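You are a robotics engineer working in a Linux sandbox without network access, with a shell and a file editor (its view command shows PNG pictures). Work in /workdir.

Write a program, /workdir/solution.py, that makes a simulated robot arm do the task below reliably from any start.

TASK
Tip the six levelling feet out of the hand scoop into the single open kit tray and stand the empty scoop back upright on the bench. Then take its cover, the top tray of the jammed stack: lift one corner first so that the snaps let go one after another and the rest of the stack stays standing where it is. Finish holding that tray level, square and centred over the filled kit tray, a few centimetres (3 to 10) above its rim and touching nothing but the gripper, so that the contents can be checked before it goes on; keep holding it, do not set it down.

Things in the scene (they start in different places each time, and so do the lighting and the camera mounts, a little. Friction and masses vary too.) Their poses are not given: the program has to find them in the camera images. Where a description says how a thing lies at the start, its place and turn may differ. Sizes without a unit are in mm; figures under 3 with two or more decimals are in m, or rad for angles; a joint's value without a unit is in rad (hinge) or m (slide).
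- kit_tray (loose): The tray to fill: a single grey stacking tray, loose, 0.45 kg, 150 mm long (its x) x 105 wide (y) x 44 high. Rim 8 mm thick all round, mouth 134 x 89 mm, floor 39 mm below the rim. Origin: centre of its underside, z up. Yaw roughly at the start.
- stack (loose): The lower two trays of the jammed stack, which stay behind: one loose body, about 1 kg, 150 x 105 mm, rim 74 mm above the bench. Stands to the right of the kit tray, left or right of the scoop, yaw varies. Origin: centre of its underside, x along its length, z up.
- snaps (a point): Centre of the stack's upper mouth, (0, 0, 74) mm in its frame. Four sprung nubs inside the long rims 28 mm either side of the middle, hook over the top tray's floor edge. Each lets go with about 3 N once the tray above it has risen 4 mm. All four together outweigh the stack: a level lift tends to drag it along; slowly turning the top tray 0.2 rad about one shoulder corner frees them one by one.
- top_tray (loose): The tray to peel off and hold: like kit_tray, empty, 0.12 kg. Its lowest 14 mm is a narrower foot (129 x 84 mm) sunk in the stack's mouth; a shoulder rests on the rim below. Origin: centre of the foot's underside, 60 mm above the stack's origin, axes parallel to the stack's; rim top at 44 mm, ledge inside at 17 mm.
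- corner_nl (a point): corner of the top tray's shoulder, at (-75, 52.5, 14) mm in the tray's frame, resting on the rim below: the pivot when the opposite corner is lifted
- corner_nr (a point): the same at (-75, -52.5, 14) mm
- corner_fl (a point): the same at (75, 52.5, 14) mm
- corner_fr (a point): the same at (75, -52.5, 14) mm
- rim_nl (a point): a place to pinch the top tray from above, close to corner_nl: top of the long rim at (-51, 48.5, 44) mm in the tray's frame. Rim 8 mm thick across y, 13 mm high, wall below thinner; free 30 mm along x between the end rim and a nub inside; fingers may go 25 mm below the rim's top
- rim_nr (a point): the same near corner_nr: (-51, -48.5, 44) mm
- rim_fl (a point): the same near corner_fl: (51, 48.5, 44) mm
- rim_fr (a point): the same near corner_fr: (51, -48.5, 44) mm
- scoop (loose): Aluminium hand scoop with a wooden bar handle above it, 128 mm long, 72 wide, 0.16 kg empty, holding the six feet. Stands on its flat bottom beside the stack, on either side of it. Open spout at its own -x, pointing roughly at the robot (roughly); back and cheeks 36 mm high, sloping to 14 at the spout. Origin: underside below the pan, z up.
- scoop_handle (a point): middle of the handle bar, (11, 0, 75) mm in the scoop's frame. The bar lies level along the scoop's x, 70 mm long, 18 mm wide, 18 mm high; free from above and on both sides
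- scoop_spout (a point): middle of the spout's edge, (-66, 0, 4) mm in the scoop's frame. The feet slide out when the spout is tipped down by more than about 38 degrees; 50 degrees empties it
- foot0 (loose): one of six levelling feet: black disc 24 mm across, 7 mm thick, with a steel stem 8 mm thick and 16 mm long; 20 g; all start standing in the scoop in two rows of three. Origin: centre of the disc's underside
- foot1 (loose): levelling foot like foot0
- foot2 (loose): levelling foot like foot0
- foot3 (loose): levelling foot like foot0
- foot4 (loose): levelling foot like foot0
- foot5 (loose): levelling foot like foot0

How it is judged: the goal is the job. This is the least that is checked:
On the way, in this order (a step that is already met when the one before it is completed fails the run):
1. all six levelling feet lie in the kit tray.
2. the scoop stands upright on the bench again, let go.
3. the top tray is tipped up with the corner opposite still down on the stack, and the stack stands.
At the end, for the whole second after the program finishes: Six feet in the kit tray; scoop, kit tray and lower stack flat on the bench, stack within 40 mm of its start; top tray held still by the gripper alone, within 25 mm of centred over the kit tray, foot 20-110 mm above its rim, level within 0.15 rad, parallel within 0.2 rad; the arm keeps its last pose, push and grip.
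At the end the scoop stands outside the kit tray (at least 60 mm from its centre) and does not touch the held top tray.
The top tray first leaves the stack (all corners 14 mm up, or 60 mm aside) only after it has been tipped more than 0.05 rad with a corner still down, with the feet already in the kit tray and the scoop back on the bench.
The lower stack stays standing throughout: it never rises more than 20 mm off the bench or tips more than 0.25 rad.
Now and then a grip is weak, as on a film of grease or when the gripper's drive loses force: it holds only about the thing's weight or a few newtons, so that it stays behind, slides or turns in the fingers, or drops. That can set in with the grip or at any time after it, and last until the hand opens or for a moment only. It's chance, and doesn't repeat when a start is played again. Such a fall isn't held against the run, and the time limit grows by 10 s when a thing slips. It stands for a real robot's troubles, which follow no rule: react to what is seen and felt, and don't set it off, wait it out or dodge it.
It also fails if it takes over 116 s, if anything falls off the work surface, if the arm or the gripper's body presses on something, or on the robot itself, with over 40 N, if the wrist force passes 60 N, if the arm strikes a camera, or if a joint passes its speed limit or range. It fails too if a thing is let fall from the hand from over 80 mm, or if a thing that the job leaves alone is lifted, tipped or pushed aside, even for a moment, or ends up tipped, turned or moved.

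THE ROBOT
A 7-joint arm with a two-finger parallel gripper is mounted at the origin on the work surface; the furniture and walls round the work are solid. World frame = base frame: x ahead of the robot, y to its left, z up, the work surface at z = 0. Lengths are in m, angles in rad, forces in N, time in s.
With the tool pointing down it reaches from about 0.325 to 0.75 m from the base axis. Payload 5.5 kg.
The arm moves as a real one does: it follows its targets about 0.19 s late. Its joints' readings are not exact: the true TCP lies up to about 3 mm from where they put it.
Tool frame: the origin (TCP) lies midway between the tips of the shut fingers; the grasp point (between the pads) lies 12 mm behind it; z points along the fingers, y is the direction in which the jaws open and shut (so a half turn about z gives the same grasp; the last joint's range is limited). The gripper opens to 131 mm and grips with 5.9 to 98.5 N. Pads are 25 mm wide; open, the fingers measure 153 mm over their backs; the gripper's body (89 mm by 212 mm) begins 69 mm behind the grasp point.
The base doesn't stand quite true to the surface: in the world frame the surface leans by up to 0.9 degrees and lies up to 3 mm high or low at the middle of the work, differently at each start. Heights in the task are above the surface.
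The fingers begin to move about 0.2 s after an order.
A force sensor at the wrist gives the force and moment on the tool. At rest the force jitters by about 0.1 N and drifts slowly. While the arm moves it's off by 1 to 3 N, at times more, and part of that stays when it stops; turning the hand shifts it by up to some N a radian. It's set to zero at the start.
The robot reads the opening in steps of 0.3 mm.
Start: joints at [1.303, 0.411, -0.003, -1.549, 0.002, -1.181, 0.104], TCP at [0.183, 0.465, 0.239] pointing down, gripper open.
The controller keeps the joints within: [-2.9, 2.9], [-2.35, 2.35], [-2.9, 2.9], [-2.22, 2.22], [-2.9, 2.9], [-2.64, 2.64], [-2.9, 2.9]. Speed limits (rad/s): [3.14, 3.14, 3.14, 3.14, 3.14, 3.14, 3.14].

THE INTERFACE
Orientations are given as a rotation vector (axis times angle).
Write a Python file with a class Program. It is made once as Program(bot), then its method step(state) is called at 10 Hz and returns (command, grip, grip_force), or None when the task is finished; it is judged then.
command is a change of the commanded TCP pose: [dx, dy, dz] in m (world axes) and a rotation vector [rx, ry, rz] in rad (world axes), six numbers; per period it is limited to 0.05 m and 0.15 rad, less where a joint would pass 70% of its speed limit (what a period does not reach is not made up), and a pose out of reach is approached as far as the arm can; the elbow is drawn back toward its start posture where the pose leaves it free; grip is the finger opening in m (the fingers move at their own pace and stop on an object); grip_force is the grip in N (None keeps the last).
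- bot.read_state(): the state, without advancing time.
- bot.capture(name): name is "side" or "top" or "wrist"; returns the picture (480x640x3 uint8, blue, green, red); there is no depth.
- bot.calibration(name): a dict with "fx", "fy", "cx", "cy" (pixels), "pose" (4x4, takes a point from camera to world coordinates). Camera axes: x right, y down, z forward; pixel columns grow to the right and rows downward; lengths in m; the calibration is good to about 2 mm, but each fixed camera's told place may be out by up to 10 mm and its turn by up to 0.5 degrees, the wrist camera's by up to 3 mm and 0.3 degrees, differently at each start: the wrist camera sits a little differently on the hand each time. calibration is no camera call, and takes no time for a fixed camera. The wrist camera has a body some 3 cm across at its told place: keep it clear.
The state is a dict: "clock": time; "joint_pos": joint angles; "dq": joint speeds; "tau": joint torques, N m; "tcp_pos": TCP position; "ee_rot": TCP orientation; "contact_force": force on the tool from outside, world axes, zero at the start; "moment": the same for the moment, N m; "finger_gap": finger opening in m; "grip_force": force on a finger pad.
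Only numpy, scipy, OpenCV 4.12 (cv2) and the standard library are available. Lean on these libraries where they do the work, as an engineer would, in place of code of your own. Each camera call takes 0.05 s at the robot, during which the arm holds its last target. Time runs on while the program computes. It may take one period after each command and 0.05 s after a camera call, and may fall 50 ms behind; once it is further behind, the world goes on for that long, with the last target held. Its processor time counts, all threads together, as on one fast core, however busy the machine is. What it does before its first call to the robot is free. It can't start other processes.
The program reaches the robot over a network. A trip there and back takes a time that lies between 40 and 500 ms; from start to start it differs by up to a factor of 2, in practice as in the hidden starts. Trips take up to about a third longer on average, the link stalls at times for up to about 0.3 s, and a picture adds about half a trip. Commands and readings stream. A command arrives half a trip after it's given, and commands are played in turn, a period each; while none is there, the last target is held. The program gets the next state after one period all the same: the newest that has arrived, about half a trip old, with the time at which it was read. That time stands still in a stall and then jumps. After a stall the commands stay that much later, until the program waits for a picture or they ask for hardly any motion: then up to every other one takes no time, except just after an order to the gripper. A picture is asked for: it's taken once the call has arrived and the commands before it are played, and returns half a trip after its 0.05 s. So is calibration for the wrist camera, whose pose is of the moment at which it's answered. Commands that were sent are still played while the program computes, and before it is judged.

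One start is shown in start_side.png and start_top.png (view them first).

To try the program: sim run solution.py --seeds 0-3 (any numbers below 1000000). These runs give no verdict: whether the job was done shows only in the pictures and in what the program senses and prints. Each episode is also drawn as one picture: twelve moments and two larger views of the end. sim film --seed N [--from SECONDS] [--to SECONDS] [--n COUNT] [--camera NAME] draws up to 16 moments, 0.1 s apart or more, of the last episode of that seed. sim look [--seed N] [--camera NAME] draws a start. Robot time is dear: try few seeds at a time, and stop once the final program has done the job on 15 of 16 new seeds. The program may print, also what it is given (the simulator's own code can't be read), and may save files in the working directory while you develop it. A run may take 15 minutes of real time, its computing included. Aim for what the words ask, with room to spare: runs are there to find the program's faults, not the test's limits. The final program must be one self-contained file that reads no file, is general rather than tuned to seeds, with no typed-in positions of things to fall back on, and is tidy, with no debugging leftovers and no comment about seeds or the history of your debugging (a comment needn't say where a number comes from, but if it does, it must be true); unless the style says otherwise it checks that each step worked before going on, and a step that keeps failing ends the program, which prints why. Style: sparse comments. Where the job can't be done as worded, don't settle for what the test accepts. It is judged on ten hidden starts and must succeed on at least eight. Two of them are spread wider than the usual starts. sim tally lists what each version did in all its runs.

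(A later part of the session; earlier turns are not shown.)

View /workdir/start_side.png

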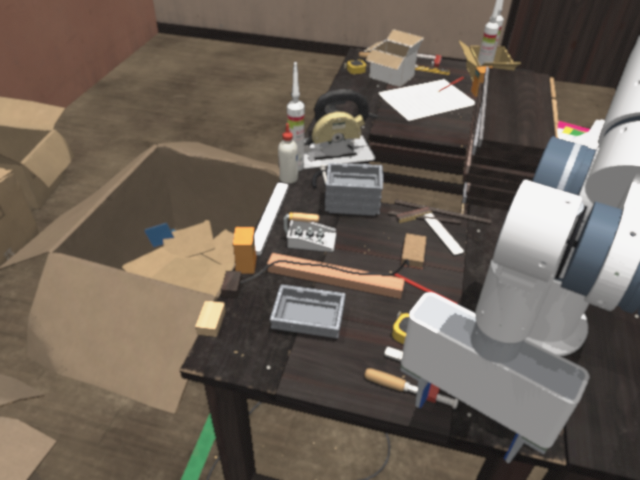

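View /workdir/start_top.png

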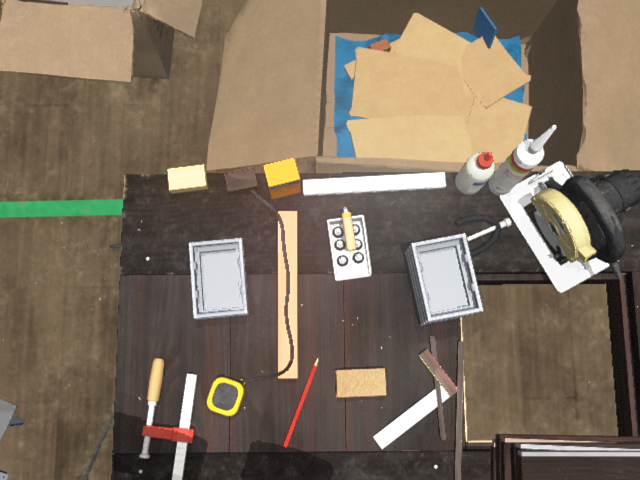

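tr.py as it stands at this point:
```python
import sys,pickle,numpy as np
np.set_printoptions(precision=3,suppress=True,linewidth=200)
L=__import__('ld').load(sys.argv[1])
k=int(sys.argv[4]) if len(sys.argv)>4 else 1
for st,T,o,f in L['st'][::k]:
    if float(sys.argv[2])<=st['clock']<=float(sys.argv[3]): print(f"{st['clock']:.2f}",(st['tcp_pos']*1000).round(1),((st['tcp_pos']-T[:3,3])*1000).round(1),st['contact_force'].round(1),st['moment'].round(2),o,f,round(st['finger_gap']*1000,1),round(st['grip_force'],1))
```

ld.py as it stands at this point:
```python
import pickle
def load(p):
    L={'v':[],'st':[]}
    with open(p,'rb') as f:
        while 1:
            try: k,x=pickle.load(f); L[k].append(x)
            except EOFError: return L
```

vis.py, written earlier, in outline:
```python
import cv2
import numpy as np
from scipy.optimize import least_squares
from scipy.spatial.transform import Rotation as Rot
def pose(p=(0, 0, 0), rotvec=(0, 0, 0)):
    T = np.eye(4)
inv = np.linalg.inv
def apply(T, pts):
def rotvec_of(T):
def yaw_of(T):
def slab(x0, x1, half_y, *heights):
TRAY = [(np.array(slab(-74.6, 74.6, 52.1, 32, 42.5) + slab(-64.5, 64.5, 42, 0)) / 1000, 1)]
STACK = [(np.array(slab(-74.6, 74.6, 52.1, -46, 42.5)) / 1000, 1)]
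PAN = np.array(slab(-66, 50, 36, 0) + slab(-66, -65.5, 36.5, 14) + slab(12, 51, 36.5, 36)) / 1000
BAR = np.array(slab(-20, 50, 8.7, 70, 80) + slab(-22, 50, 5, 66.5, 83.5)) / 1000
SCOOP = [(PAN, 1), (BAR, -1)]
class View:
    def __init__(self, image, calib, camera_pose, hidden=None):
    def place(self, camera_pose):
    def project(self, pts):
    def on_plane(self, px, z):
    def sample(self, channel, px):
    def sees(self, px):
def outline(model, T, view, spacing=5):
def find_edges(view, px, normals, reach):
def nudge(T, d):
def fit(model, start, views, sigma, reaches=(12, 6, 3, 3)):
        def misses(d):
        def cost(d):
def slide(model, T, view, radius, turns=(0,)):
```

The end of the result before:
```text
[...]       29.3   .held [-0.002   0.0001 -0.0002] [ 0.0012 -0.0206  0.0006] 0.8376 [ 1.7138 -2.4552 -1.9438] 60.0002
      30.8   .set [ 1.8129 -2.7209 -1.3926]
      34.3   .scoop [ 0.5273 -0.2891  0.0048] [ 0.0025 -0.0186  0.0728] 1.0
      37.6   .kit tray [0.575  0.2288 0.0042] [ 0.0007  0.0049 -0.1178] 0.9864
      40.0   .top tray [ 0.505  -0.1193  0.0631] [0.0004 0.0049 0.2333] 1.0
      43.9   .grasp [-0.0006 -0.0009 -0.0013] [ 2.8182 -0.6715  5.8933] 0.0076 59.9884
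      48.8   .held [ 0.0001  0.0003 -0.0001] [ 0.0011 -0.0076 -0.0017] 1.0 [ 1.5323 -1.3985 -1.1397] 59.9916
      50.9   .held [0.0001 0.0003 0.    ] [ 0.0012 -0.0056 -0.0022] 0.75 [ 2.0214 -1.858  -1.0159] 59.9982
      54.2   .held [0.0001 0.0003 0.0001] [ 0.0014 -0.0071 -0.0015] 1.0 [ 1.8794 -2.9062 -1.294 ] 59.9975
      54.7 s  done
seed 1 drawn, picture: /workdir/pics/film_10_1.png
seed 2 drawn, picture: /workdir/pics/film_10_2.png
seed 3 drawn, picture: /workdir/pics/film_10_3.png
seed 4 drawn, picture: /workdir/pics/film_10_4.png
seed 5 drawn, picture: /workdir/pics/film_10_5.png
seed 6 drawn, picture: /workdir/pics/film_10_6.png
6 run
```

```bash
cd /workdir; python3 tr.py d/r2025791_54.pkl 49 58; python3 tr.py d/r2016286_24.pkl 9.5 13;  python3 tr.py d/r2016283_17.pkl 45.5 53.5 2; python3 - <<'E'
from ld import *
import cv2,numpy as np,glob
o=[]
for f in sorted(glob.glob('d/r20*.pkl')):
    V=load(f)['v']; k=[v for v in V if v[0]=='kit tray'][-1]; s=[v for v in V if v[0]=='scoop']
    o.append(np.hstack([s[0][2][:360,170:470],s[1][2][:360,170:470],k[2][:360,100:540],V[-2][2][:360],]))
cv2.imwrite('m.png',np.vstack(o))
E
```

View /workdir/m.png

View /workdir/pics/film_10_3.png

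```text
49.07 [514.5 -66.2  82. ] [ 0.4 -0.9  0.1] [ 2.  -0.5  0.1] [-0.06 -0.12 -0.04] 0 60 32.0 0.0
49.56 [514.5 -66.1  81.9] [ 0.3 -0.7 -0. ] [ 1.5 -0.   2.5] [ 0.21 -0.02 -0.02] 0 60 7.6 60.0
49.67 [514.5 -66.1  81.9] [ 0.3 -0.7 -0. ] [ 1.4 -0.1  3. ] [ 0.23  0.   -0.02] 0 60 7.6 60.0
49.76 [514.5 -66.1  81.9] [ 0.3 -0.7 -0. ] [1.1 0.1 3.2] [ 0.25  0.02 -0.02] 0 60 7.6 60.0
49.86 [514.5 -66.1  81.9] [ 0.3 -0.7 -0.1] [1.3 0.1 3.7] [ 0.27  0.04 -0.02] 0 60 7.6 60.0
49.88 [514.5 -66.1  81.9] [ 0.3 -0.7 -0.2] [1.2 0.2 3.8] [ 0.27  0.04 -0.02] 0 60 7.6 60.0
49.98 [514.5 -66.1  81.9] [ 0.3 -0.7 -0.5] [1.2 0.1 4.1] [ 0.28  0.06 -0.02] 0 60 7.6 60.0
50.18 [514.5 -66.1  81.9] [ 0.3 -0.7 -0.8] [1.4 1.9 4.4] [ 0.67 -0.   -0.01] 0 60 7.6 60.0
50.27 [514.5 -66.1  81.9] [ 0.3 -0.6 -1.3] [1.4 1.8 4.8] [ 0.69  0.01 -0.01] 0 60 7.6 60.0
50.38 [514.5 -66.1  81.9] [ 0.2 -0.6 -1.8] [1.2 2.1 5.7] [ 0.7   0.03 -0.03] 0 60 7.6 60.0
50.48 [514.5 -66.1  81.9] [ 0.2 -0.6 -2.5] [1.2 2.2 6. ] [ 0.73  0.05 -0.03] 0 60 7.6 60.0
50.58 [514.5 -66.1  81.9] [ 0.1 -0.6 -3.2] [1.6 1.6 6.6] [ 0.59  0.01 -0.05] 0 60 7.6 60.0
50.68 [514.1 -66.2  81.9] [-0.3 -0.6 -4. ] [3.7 0.2 4.5] [ 0.19 -0.67 -0.  ] 0 60 7.6 60.0
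50.77 [512.6 -66.3  81.9] [-1.8 -0.7 -4.9] [2.9 0.4 0.5] [ 0.26 -0.52  0.03] 0 60 7.6 60.0
50.87 [512.4 -67.   82.6] [-2.2 -1.3 -5.2] [ 2.2  1.6 -1. ] [ 0.64 -0.34  0.15] 0 60 7.6 60.0
50.96 [512.7 -66.9  83.2] [-2.  -1.2 -5.7] [ 1.4  1.9 -0.9] [ 0.62 -0.17  0.05] 0 60 7.6 60.0
51.07 [513.1 -66.9  84. ] [-1.7 -1.1 -5.9] [ 0.4  0.9 -3.1] [ 0.41 -0.04  0.02] 0 60 7.6 60.0
51.15 [513.3 -67.   84.6] [-1.6 -1.1 -6.5] [ 0.5  0.4 -3.6] [ 0.31 -0.    0.02] 0 60 7.6 60.0
51.19 [513.4 -67.   85. ] [-1.5 -1.  -7.3] [ 0.4  0.4 -4.1] [0.27 0.   0.  ] 0 60 7.6 60.0
51.37 [514.3 -67.   86.7] [-0.8 -1.  -6.8] [ 1.1 -0.7 -5.9] [ 0.05 -0.07 -0.06] 0 60 7.6 60.0
51.48 [514.4 -67.   88. ] [-0.8 -0.8 -6.7] [ 0.3 -0.3 -4.7] [ 0.09  0.11 -0.1 ] 0 60 7.6 60.0
51.58 [514.5 -67.   89.2] [-0.8 -0.7 -6.8] [ 0.6 -0.3 -2.3] [ 0.04  0.31 -0.11] 0 60 7.6 60.0
51.67 [514.9 -67.   90.3] [-0.7 -0.6 -7.1] [ 0.8 -0.4 -3.1] [-0.03  0.18 -0.15] 0 60 7.6 60.0
51.77 [515.1 -67.   91.4] [-0.6 -0.5 -7.2] [ 0.8 -0.7 -3.6] [-0.07  0.16 -0.16] 0 60 7.6 60.0
51.88 [515.3 -67.1  92.7] [-0.6 -0.4 -7.3] [ 0.7 -0.7 -2.8] [-0.08  0.16 -0.16] 0 60 7.6 60.0
51.95 [515.5 -67.1  93.6] [-0.6 -0.3 -7.6] [ 1.1 -1.  -2.3] [-0.07  0.15 -0.14] 0 60 7.6 60.0
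52.08 [515.7 -67.   95.2] [-0.5  0.  -7.3] [ 1.  -0.3 -1.1] [ 0.1   0.09 -0.15] 0 60 7.6 60.0
52.18 [516.1 -66.8  96.6] [-0.3  0.3 -7.1] [ 1.5  0.8 -0.7] [ 0.27 -0.06 -0.12] 0 60 7.9 8.8
52.28 [516.5 -67.3  98. ] [-0.1 -0.1 -7. ] [ 2.1 -0.3 -0.6] [ 0.09 -0.19 -0.04] 0 60 8.2 7.6
52.38 [516.5 -67.7  99.2] [-0.4 -0.3 -6.9] [ 2.6 -0.5 -0.5] [-0.04 -0.29 -0.03] 0 60 8.2 7.6
52.48 [516.6 -67.7 100.4] [-0.5 -0.1 -6.8] [ 2.9 -0.4 -0.8] [-0.01 -0.33 -0.03] 0 60 8.2 7.6
52.55 [516.5 -67.7 101.2] [-0.7  0.  -7.1] [ 2.4 -0.8 -0.8] [ 0.04 -0.31 -0.02] 0 60 8.2 7.6
52.65 [516.6 -67.7 102.4] [-0.8  0.2 -6.9] [ 2.4 -0.3 -1.3] [ 0.1  -0.29  0.  ] 0 60 7.9 7.6
52.77 [516.8 -67.9 104. ] [-0.8  0.2 -6.3] [ 2.3  0.3 -0.2] [ 0.13 -0.28  0.02] 0 60 7.9 7.6
52.86 [516.9 -68.1 105. ] [-0.9  0.1 -6.2] [ 2.4  0.2 -0.8] [ 0.12 -0.28  0.01] 0 60 7.9 7.6
52.98 [517.1 -68.3 106.4] [-0.8 -0.  -5.5] [ 2.2  0.3 -1.5] [ 0.1  -0.3   0.01] 0 60 7.9 7.6
53.08 [517.3 -68.5 107.5] [-0.7 -0.1 -5.2] [ 2.4 -0.1 -0.5] [ 0.1  -0.31  0.  ] 0 60 7.9 7.6
53.17 [517.5 -68.7 108.5] [-0.7 -0.2 -4.8] [ 2.4 -0.2 -1.1] [ 0.09 -0.33 -0.  ] 0 60 7.9 7.6
53.27 [517.7 -68.8 109.5] [-0.6 -0.2 -4.3] [ 2.7 -0.2 -0.8] [ 0.08 -0.33 -0.  ] 0 60 7.9 7.6
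53.36 [517.9 -69.  110.3] [-0.5 -0.3 -4. ] [ 2.5 -0.3 -0.6] [ 0.07 -0.36 -0.  ] 0 60 7.9 7.6
53.47 [518.1 -69.1 111.2] [-0.4 -0.4 -3.4] [ 2.3 -0.3 -0.6] [ 0.05 -0.35  0.  ] 0 60 7.9 7.6
53.57 [518.2 -69.2 112. ] [-0.3 -0.4 -2.9] [ 2.4  0.  -0.5] [ 0.04 -0.37  0.  ] 0 60 7.9 7.6
53.64 [518.3 -69.3 112.5] [-0.2 -0.5 -2.5] [ 2.6 -0.1 -0.4] [ 0.03 -0.37 -0.  ] 0 60 7.9 7.6
53.73 [518.4 -69.3 113. ] [-0.1 -0.5 -2.1] [ 2.6 -0.1 -0.8] [ 0.02 -0.38 -0.01] 0 60 7.9 7.6
53.88 [518.6 -69.4 113.8] [ 0.  -0.5 -1.2] [ 2.6 -0.6 -0.7] [-0.   -0.38 -0.01] 0 60 7.9 7.6
53.98 [518.7 -69.4 114.2] [ 0.1 -0.5 -0.8] [ 2.6 -0.6 -0.6] [-0.02 -0.39 -0.01] 0 60 7.9 7.6
54.00 [518.7 -69.4 114.3] [ 0.1 -0.5 -0.8] [ 2.6 -0.5 -0.8] [-0.03 -0.39 -0.  ] 0 60 7.9 7.6
55.27 [518.8 -69.5 114.9] [ 0.2 -0.7 -1.2] [ 2.   0.3 -0.4] [ 0.1  -0.22 -0.02] 0 60 7.9 7.6
55.38 [518.8 -69.5 114.9] [ 0.2 -0.7 -4. ] [ 2.2  0.3 -0.2] [ 0.1  -0.24 -0.02] 0 60 7.9 7.6
55.48 [518.8 -69.6 114.9] [ 0.2 -0.8 -8.1] [ 2.2  0.4 -0.4] [ 0.12 -0.23 -0.02] 0 60 7.9 7.6
55.58 [518.8 -69.6 114.9] [  0.2  -0.8 -13. ] [1.9 0.1 0. ] [ 0.12 -0.24 -0.02] 0 60 7.9 7.6
55.68 [518.8 -69.7 114.9] [  0.2  -0.8 -17.9] [ 2.1  0.4 -0.2] [ 0.13 -0.23 -0.03] 0 60 7.9 7.6
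55.76 [518.4 -69.9 115. ] [ -0.1  -1.  -21.8] [ 3.2 -0.4 -1. ] [-0.01 -0.45 -0.01] 0 60 7.9 7.6
55.88 [517.1 -69.5 116.2] [ -1.1  -1.  -22. ] [ 3.  -0.3 -1.5] [-0.15 -0.41 -0.05] 0 60 7.9 7.6
55.98 [517.5 -69.9 120.4] [  0.6  -2.3 -14.7] [ 2.6 -1.4 -1. ] [-0.25 -0.35 -0.06] 0 60 7.6 60.0
56.08 [518.3 -69.9 125.5] [ 2.8 -3.6 -5.2] [ 3.1 -1.3 -1. ] [-0.25 -0.37 -0.06] 0 60 7.6 60.0
56.11 [518.4 -69.9 127.3] [ 4.1 -4.4 -0.2] [ 3.  -1.7 -1.4] [-0.25 -0.34 -0.05] 0 60 7.6 60.0
56.18 [518.7 -69.8 131.1] [ 4.6 -4.5  4.2] [ 2.3 -1.1 -1. ] [-0.24 -0.34 -0.06] 0 60 7.6 60.0
56.38 [520.7 -70.3 137. ] [ 6.5 -5.  10.1] [ 3.2 -1.9 -0.3] [-0.3  -0.38 -0.06] 0 60 7.6 60.0
56.48 [521.1 -68.9 135.7] [ 7.  -3.6  8.8] [ 3.  -0.4 -1. ] [-0.16 -0.31 -0.06] 0 60 7.6 60.0
56.58 [519.8 -67.9 133.5] [ 5.7 -2.5  6.6] [ 2.8 -1.8  0. ] [-0.2  -0.22 -0.04] 0 60 7.6 60.0
57.09 [515.3 -66.3 127.4] [ 1.1 -0.9  0.5] [ 1.8 -0.7 -0.9] [-0.02 -0.06 -0.04] 0 60 7.6 60.0
57.19 [515.  -66.4 127.1] [ 0.8 -1.   0.2] [ 2.  -0.5 -1.5] [-0.02 -0.06 -0.04] 0 60 7.6 60.0
57.88 [514.5 -66.5 127. ] [ 0.3 -1.1 -3.6] [ 2.2 -0.6 -1. ] [-0.01 -0.07 -0.05] 0 60 7.6 60.0
57.98 [514.5 -66.5 127. ] [ 0.3 -1.2 -9.2] [ 1.8 -0.5 -0.9] [-0.01 -0.07 -0.04] 0 60 7.6 60.0
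9.53 [ 564.8 -269.3   82.4] [-0.6 -0.4 20.5] [0.6 2.5 0.7] [ 0.05 -0.03 -0.02] 0.045 30.0 45.0 0.0
9.62 [ 564.7 -269.3   77.2] [-0.7 -0.4 17.7] [0.4 2.4 0.6] [ 0.06 -0.02 -0.03] 0.045 30.0 45.0 0.0
9.72 [ 564.7 -269.3   72. ] [-0.7 -0.4 13.6] [0.1 3.  0.9] [ 0.06 -0.02 -0.03] 0.045 30.0 45.0 0.0
9.82 [ 564.6 -269.3   67.4] [-0.7 -0.4  9.2] [0.4 2.3 0.4] [ 0.06 -0.03 -0.02] 0.045 30.0 45.0 0.0
9.91 [ 564.6 -269.2   64.1] [-0.8 -0.3  5.9] [-0.4  2.6  0.5] [ 0.06 -0.02 -0.02] 0.045 30.0 45.0 0.0
9.98 [ 564.7 -269.3   62.1] [-0.7 -0.4  3.9] [0.3 1.9 0.7] [ 0.05 -0.04 -0.03] 0.045 30.0 45.0 0.0
10.11 [ 564.7 -269.3   60. ] [-0.7 -0.4  1.7] [ 0.1  2.9 -0. ] [ 0.06 -0.02 -0.02] 0 20 45.0 0.0
10.21 [ 564.7 -269.3   59.4] [-0.7 -0.4  1.1] [0.4 3.  0.6] [ 0.06 -0.02 -0.03] 0 20 45.0 0.0
10.32 [ 564.7 -269.3   58.9] [-0.7 -0.4  0.7] [0.1 2.8 0.2] [ 0.06 -0.02 -0.03] 0 20 45.0 0.0
10.42 [ 564.6 -269.2   58.6] [-0.8 -0.3  0.3] [-0.1  3.1  0.4] [ 0.06 -0.02 -0.03] 0 20 45.0 0.0
10.53 [ 564.4 -269.2   58.2] [-1.  -0.3 -0.1] [0.  2.7 0.4] [ 0.05 -0.02 -0.03] 0 20 38.7 0.0
10.62 [ 564.3 -269.1   57.9] [-1.1 -0.2 -0.4] [-0.1  2.9  0.5] [ 0.05 -0.02 -0.03] 0 20 19.7 0.1
10.96 [ 564.2 -269.1   57.7] [-1.2 -0.2 -0.5] [-1.8  5.2 13. ] [ 0.67  0.39 -0.04] 0 20 17.8 20.0
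11.07 [ 564.2 -269.2   57.7] [-1.2 -0.3 -0.5] [-1.9  5.5 15.1] [ 0.76  0.47 -0.04] 0 20 17.8 20.0
11.16 [ 564.2 -269.2   57.7] [-1.2 -0.3 -0.5] [-2.2  5.7 15.7] [ 0.79  0.49 -0.04] 0 20 17.8 20.0
11.28 [ 564.2 -269.2   57.7] [-1.2 -0.3 -3.5] [-2.6  6.1 17.9] [ 0.87  0.56 -0.04] 0 20 17.8 20.0
11.36 [ 564.2 -269.2   57.7] [-1.2 -0.3 -4.5] [-2.7  6.3 19.1] [ 0.95  0.62 -0.04] 0 20 17.8 20.0
11.42 [ 564.2 -269.2   57.7] [-1.2 -0.3 -8.4] [-3.3  6.9 20.5] [ 1.03  0.68 -0.04] 0 60 17.8 20.0
11.57 [ 564.  -269.    56.9] [ -1.4  -0.1 -17.1] [0.6 1.9 0.4] [-0.13 -0.13 -0.02] 0 60 17.8 11.4
11.66 [ 563.8 -268.8   57.2] [ -1.6   0.1 -21. ] [ 0.2  3.4 -0.9] [ 0.08  0.06 -0.02] 0 60 17.8 10.2
11.77 [ 564.3 -268.8   60.2] [ -1.1   0.1 -18.1] [ 0.4  2.6 -1. ] [ 0.   -0.04 -0.04] 0 60 18.1 10.2
11.88 [ 563.  -268.6   64.6] [ -2.4   0.3 -13.6] [-0.5  2.3 -1.9] [ 0.07 -0.05 -0.03] 0 60 17.8 60.0
11.94 [ 561.9 -267.9   68.1] [ -3.5   1.  -10.1] [-0.5  2.8 -1.9] [ 0.12  0.08 -0.03] 0 60 17.8 60.0
12.07 [ 563.9 -269.    75.6] [-1.5 -0.1 -2.6] [ 0.5  2.9 -1.8] [ 0.04 -0.06 -0.02] 0 60 17.8 60.0
12.84 [ 564.7 -269.2   78.8] [-0.7 -0.3 -3.6] [ 0.2  2.8 -2.3] [ 0.06 -0.01 -0.04] 0 60 17.8 60.0
12.93 [ 564.7 -269.3   78.9] [ -0.7  -0.4 -15.6] [ 0.1  2.9 -2.3] [ 0.06 -0.01 -0.03] 0 60 17.8 60.0
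45.52 [ 503.9 -244.2   84.3] [-0.  -0.6 -0.1] [-3.7  1.1  4.7] [ 0.28  0.   -0.01] 0 60 7.6 60.0
45.70 [ 503.8 -244.2   84.3] [-0.  -0.6 -0.2] [-4.1  1.4  6.3] [ 0.38  0.08 -0.01] 0 60 7.6 60.0
45.92 [ 503.9 -244.1   84.3] [-0.  -0.6 -0.6] [-4.4  1.8  6.9] [ 0.37  0.15 -0.  ] 0 60 7.6 60.0
46.08 [ 503.9 -244.2   84.3] [-0.1 -0.6 -1.4] [-5.   2.2  7.6] [ 0.48  0.25 -0.02] 0 60 7.6 60.0
46.32 [ 503.9 -244.1   84.3] [-0.2 -0.5 -2.6] [-5.9  3.1 10.1] [ 0.69  0.5  -0.01] 0 60 7.6 60.0
46.52 [ 503.9 -244.2   84.3] [-0.2 -0.5 -4.2] [-1.4  0.3  7.8] [ 0.04 -0.56 -0.01] 0 60 7.6 60.0
46.70 [ 502.5 -244.    84.6] [-1.7 -0.1 -5.8] [-3.2 -0.7  1.2] [-0.2  -0.4   0.03] 0 60 7.6 60.0
46.92 [ 502.8 -244.    86.2] [-1.6  0.  -6.2] [-4.2 -0.2 -1.2] [-0.14 -0.11  0.02] 0 60 7.6 60.0
47.11 [ 503.3 -244.3   87.9] [-1.3 -0.1 -6.9] [-4.2 -0.4 -3.9] [-0.16 -0.1  -0.06] 0 60 7.6 60.0
47.29 [ 503.7 -244.5   89.8] [-1.2 -0.1 -7.5] [-4.8 -0.9 -3.2] [-0.12 -0.03 -0.08] 0 60 7.6 60.0
47.51 [ 503.8 -244.6   92.2] [-1.4  0.1 -7.7] [-5.4  0.2 -1.6] [ 0.03  0.33 -0.12] 0 60 7.6 60.0
47.68 [ 504.3 -244.9   94.3] [-1.2  0.1 -8.2] [-5.8  0.1 -1.5] [ 0.02  0.36 -0.12] 0 60 7.6 60.0
47.87 [ 504.8 -245.2   96.6] [-1.1  0.2 -8.4] [-5.3  0.3 -0.2] [ 0.07  0.28 -0.13] 0 60 7.6 60.0
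48.12 [ 505.8 -245.1   99.8] [-0.5  0.5 -7.7] [-3.5  0.5 -0.3] [ 0.28 -0.21 -0.06] 0 60 7.6 60.0
48.31 [ 506.  -245.7  102.4] [-0.7  0.4 -7.4] [-3.4  0.9  0.7] [ 0.37 -0.33 -0.01] 0 60 7.6 60.0
48.52 [ 505.9 -245.8  104.9] [-1.1  0.5 -7. ] [-2.6  1.3 -0. ] [ 0.37 -0.32  0.1 ] 0 60 7.6 60.0
48.63 [ 506.1 -246.   106.2] [-1.3  0.6 -7.5] [-3.8  1.4 -0.1] [ 0.4  -0.32  0.11] 0 60 7.6 60.0
48.92 [ 506.5 -246.7  109.5] [-1.2  0.3 -5.6] [-3.   1.6  0.1] [ 0.42 -0.29  0.1 ] 0 60 7.6 60.0
49.11 [ 506.9 -247.   111.5] [-1.1  0.2 -4.8] [-3.2  1.6  0.1] [ 0.45 -0.28  0.11] 0 60 7.6 60.0
49.28 [ 507.2 -247.2  113.1] [-0.9  0.  -4. ] [-3.4  2.   0.1] [ 0.48 -0.28  0.11] 0 60 7.6 60.0
49.52 [ 507.5 -247.6  115. ] [-0.7 -0.2 -2.6] [-3.2  1.7  0.1] [ 0.49 -0.27  0.12] 0 60 7.6 60.0
49.71 [ 507.7 -247.8  116. ] [-0.4 -0.4 -1.6] [-3.1  1.6 -0. ] [ 0.49 -0.27  0.11] 0 60 7.6 60.0
49.90 [ 507.9 -248.   116.8] [-0.3 -0.6 -0.8] [-3.4  1.7  0.4] [ 0.48 -0.27  0.1 ] 0 60 7.6 60.0
51.07 [ 508.1 -248.1  117.3] [-0.1 -0.7 -4.1] [-3.8  2.1  0.5] [ 0.51 -0.2   0.1 ] 0 60 7.6 60.0
51.28 [ 508.1 -248.1  117.3] [ -0.1  -0.7 -13.2] [-3.7  1.9  0.5] [ 0.5  -0.2   0.11] 0 60 7.6 60.0
51.49 [ 507.7 -248.   117.4] [ -0.5  -0.7 -21.9] [-2.4  0.7  0. ] [ 0.23 -0.47  0.09] 0 60 7.6 60.0
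51.68 [ 506.1 -248.   120.9] [ -0.5  -2.  -16.8] [-2.9 -0.7 -2.7] [-0.19 -0.15 -0.02] 0 60 7.6 60.0
51.88 [ 507.8 -248.5  132.5] [ 3.7 -4.7  2.5] [-3.2 -0.7 -0.5] [-0.18 -0.17 -0.01] 0 60 7.6 60.0
52.09 [ 510.4 -250.   138.6] [ 6.5 -6.4  9.2] [-2.9 -2.  -1.3] [-0.25 -0.22 -0.02] 0 60 7.6 60.0
52.28 [ 508.4 -247.7  135.2] [ 4.5 -4.2  5.7] [-3.8 -0.2 -0.8] [-0.05 -0.03 -0.02] 0 60 7.6 60.0
52.82 [ 504.3 -245.   129.6] [ 0.4 -1.4  0.2] [-3.7 -0.3 -1.2] [ 0.03  0.07 -0.02] 0 60 7.6 60.0
```

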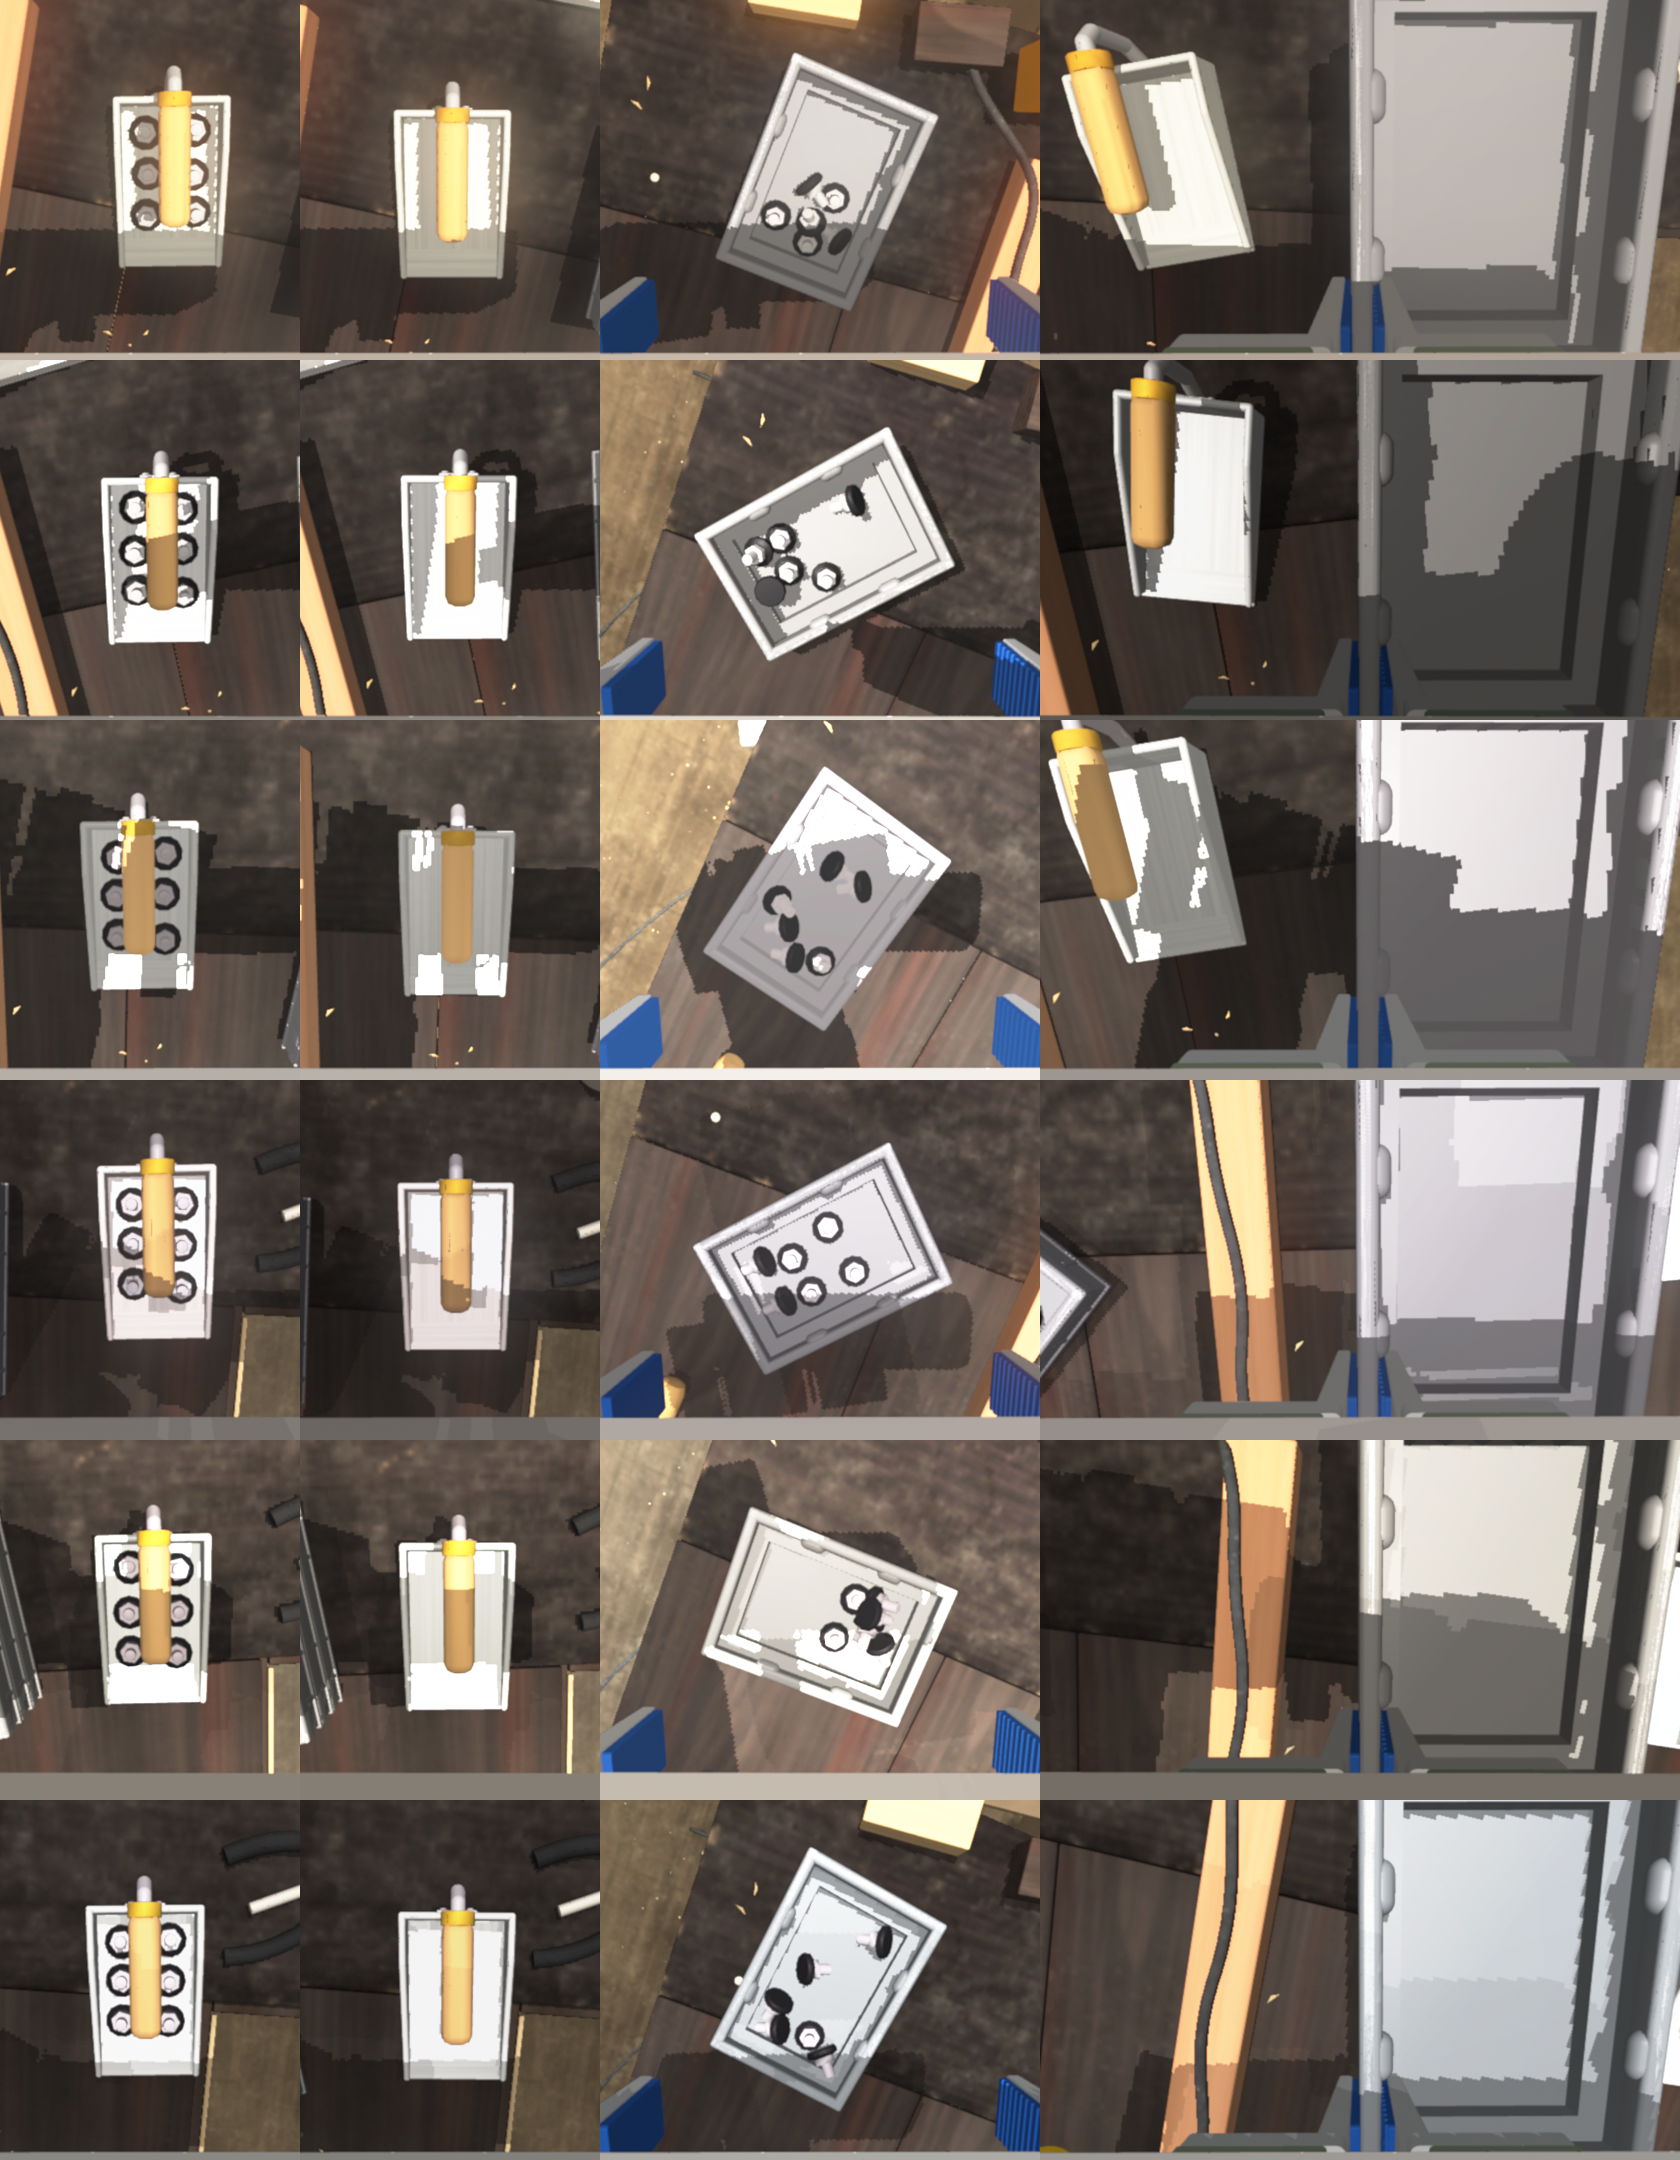

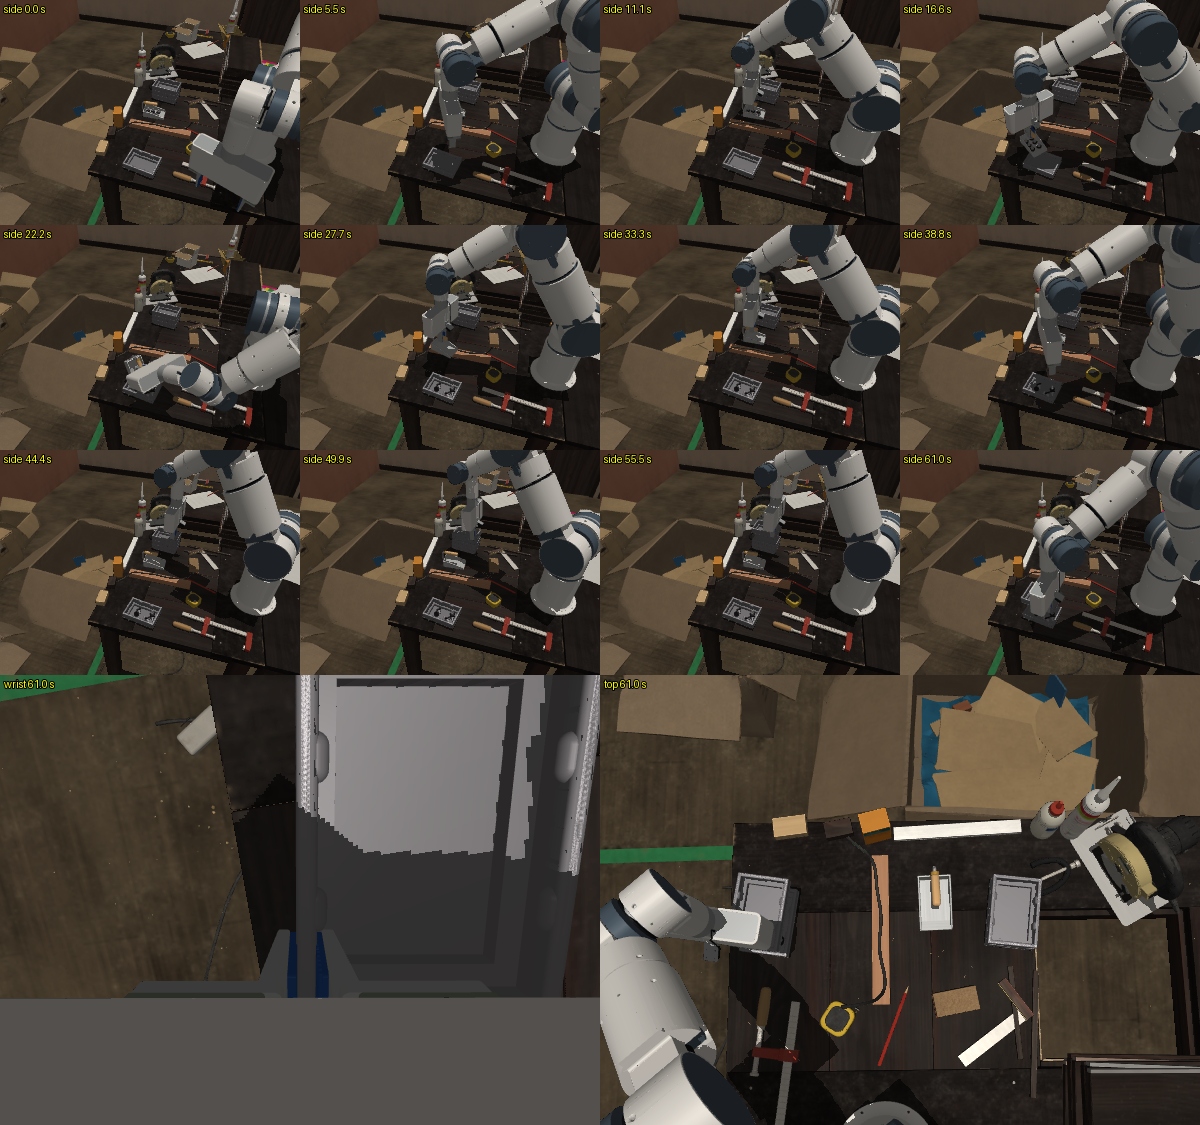

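```bash
cd /workdir; cat >> vis.py <<'E'


def silhouette(corners, T, view, grow=0):
    mask = np.zeros(view.blue.shape, np.uint8)
    hull = cv2.convexHull(np.round(view.project(apply(T, corners))).astype(np.int32))
    cv2.fillConvexPoly(mask, hull, 1)
    if grow:
        cv2.polylines(mask, [hull], True, 1, 2 * grow)
    return mask > 0


def count_feet(view, model, T, floor):
    """How many 24 mm circles it takes to cover what is black on a vessel's floor."""
    inside = silhouette(floor, T, view) & (view.hidden == 0)
    for corners, _ in model[1:]:
        inside &= ~silhouette(corners, T, view, 3)
    if inside.sum() < 500:
        return 0
    around = silhouette(model[0][0], T, view, 25) & ~silhouette(model[0][0], T, view, 4)
    bench, vessel = np.median(view.blue[around]), np.percentile(view.blue[inside], 35)
    black = (inside & (view.blue < bench + 0.25 * (vessel - bench))).astype(np.float32)
    black = cv2.morphologyEx(black, cv2.MORPH_OPEN, np.ones((2, 2)))
    x, y, w, h = cv2.boundingRect(inside.astype(np.uint8))
    black = black[y:y + h, x:x + w].copy()
    radius = round(0.0125 * view.f[0] / apply(view.to_camera, apply(T, floor.mean(0)))[2])
    disc = cv2.getStructuringElement(cv2.MORPH_ELLIPSE, (2 * radius + 1,) * 2).astype(np.float32)
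    for count in range(6):
        _, share, _, centre = cv2.minMaxLoc(cv2.filter2D(black, -1, disc / disc.sum(), borderType=cv2.BORDER_CONSTANT))
        if share < 0.1:
            return count
        cv2.circle(black, centre, radius + 2, 0, -1)
    return 6
E
cat > t3.py <<'E'
from vis import *
from ld import *
import glob,sys
TF=np.array(slab(-64,64,42,17))/1000; SF=np.array(slab(-61,46,31,8))/1000
o=[]
for f in sorted(glob.glob(sys.argv[1] if len(sys.argv)>1 else 'd/r2*.pkl')):
    r=[]
    for name,t,im,P,hid,ff,c,model,T,H in load(f)['v']:
        if name in('kit tray','scoop'):
            v=View(im,dict(fx=ff[0],fy=ff[1],cx=c[0],cy=c[1]),P,hid)
            fl=TF if name!='scoop' else SF
            ins=silhouette(fl,T,v)
            for cc,_ in model[1:]: ins&=~silhouette(cc,T,v,3)
            ar=silhouette(model[0][0],T,v,25)&~silhouette(model[0][0],T,v,4)
            print(f,name,count_feet(v,model,T,fl),np.percentile(v.blue[ar],[20,50]).round(),np.percentile(v.blue[ins],[.2,1,3,6,10,20,35,50]).round())
E
python3 t3.py
```

```text
d/r2016283_17.pkl kit tray 0 [67. 79.] [112. 116. 129. 137. 139. 145. 225. 237.]
d/r2016283_17.pkl scoop 4 [55. 70.] [ 70.  72.  76.  79.  86. 127. 164. 169.]
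d/r2016283_17.pkl scoop 0 [50. 70.] [152. 161. 162. 163. 165. 166. 169. 173.]
d/r2016283_17.pkl kit tray 4 [60. 70.] [ 55.  58.  65.  83.  99. 122. 149. 210.]
d/r2016283_20.pkl kit tray 2 [65. 72.] [ 96. 106. 130. 135. 137. 141. 236. 239.]
d/r2016283_20.pkl scoop 6 [40. 61.] [ 35.  37.  41.  51.  61. 122. 174. 181.]
d/r2016283_20.pkl scoop 0 [40. 61.] [170. 172. 173. 175. 176. 178. 183. 257.]
d/r2016283_20.pkl kit tray 6 [66. 73.] [ 42.  46.  62.  81.  91. 136. 144. 225.]
d/r2016283_23.pkl kit tray 0 [69. 90.] [153. 156. 161. 170. 173. 174. 177. 177.]
d/r2016283_23.pkl scoop 6 [44. 51.] [ 44.  44.  46.  48.  55.  99. 143. 166.]
d/r2016283_23.pkl scoop 0 [44. 62.] [163. 165. 166. 167. 168. 170. 172. 175.]
d/r2016283_23.pkl kit tray 6 [70. 83.] [ 62.  62.  64.  66.  81. 163. 175. 178.]
d/r2016286_24.pkl kit tray 0 [64. 74.] [109. 116. 140. 150. 152. 192. 242. 244.]
d/r2016286_24.pkl scoop 6 [49. 56.] [ 54.  57.  64.  70.  78. 139. 197. 239.]
d/r2016286_24.pkl scoop 0 [46. 51.] [123. 159. 179. 184. 215. 227. 229. 231.]
d/r2016286_24.pkl kit tray 6 [62. 71.] [ 59.  63.  69.  87. 104. 144. 189. 236.]
d/r2025791_54.pkl kit tray 0 [61. 80.] [102. 112. 133. 158. 167. 191. 195. 198.]
d/r2025791_54.pkl scoop 6 [43. 68.] [ 40.  42.  44.  51.  67. 138. 199. 229.]
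d/r2025791_54.pkl scoop 0 [42. 66.] [189. 215. 217. 219. 221. 225. 228. 232.]
d/r2025791_54.pkl kit tray 4 [75. 94.] [ 56.  58.  61.  75. 127. 192. 225. 230.]
d/r2026051_62.pkl kit tray 0 [53. 57.] [ 98. 121. 150. 165. 179. 232. 240. 242.]
d/r2026051_62.pkl scoop 6 [42. 48.] [ 43.  45.  48.  54.  69. 152. 224. 243.]
d/r2026051_62.pkl scoop 0 [40. 45.] [155. 179. 197. 208. 216. 241. 252. 252.]
d/r2026051_62.pkl kit tray 5 [51. 56.] [ 40.  41.  44.  54.  76. 161. 221. 237.]
```

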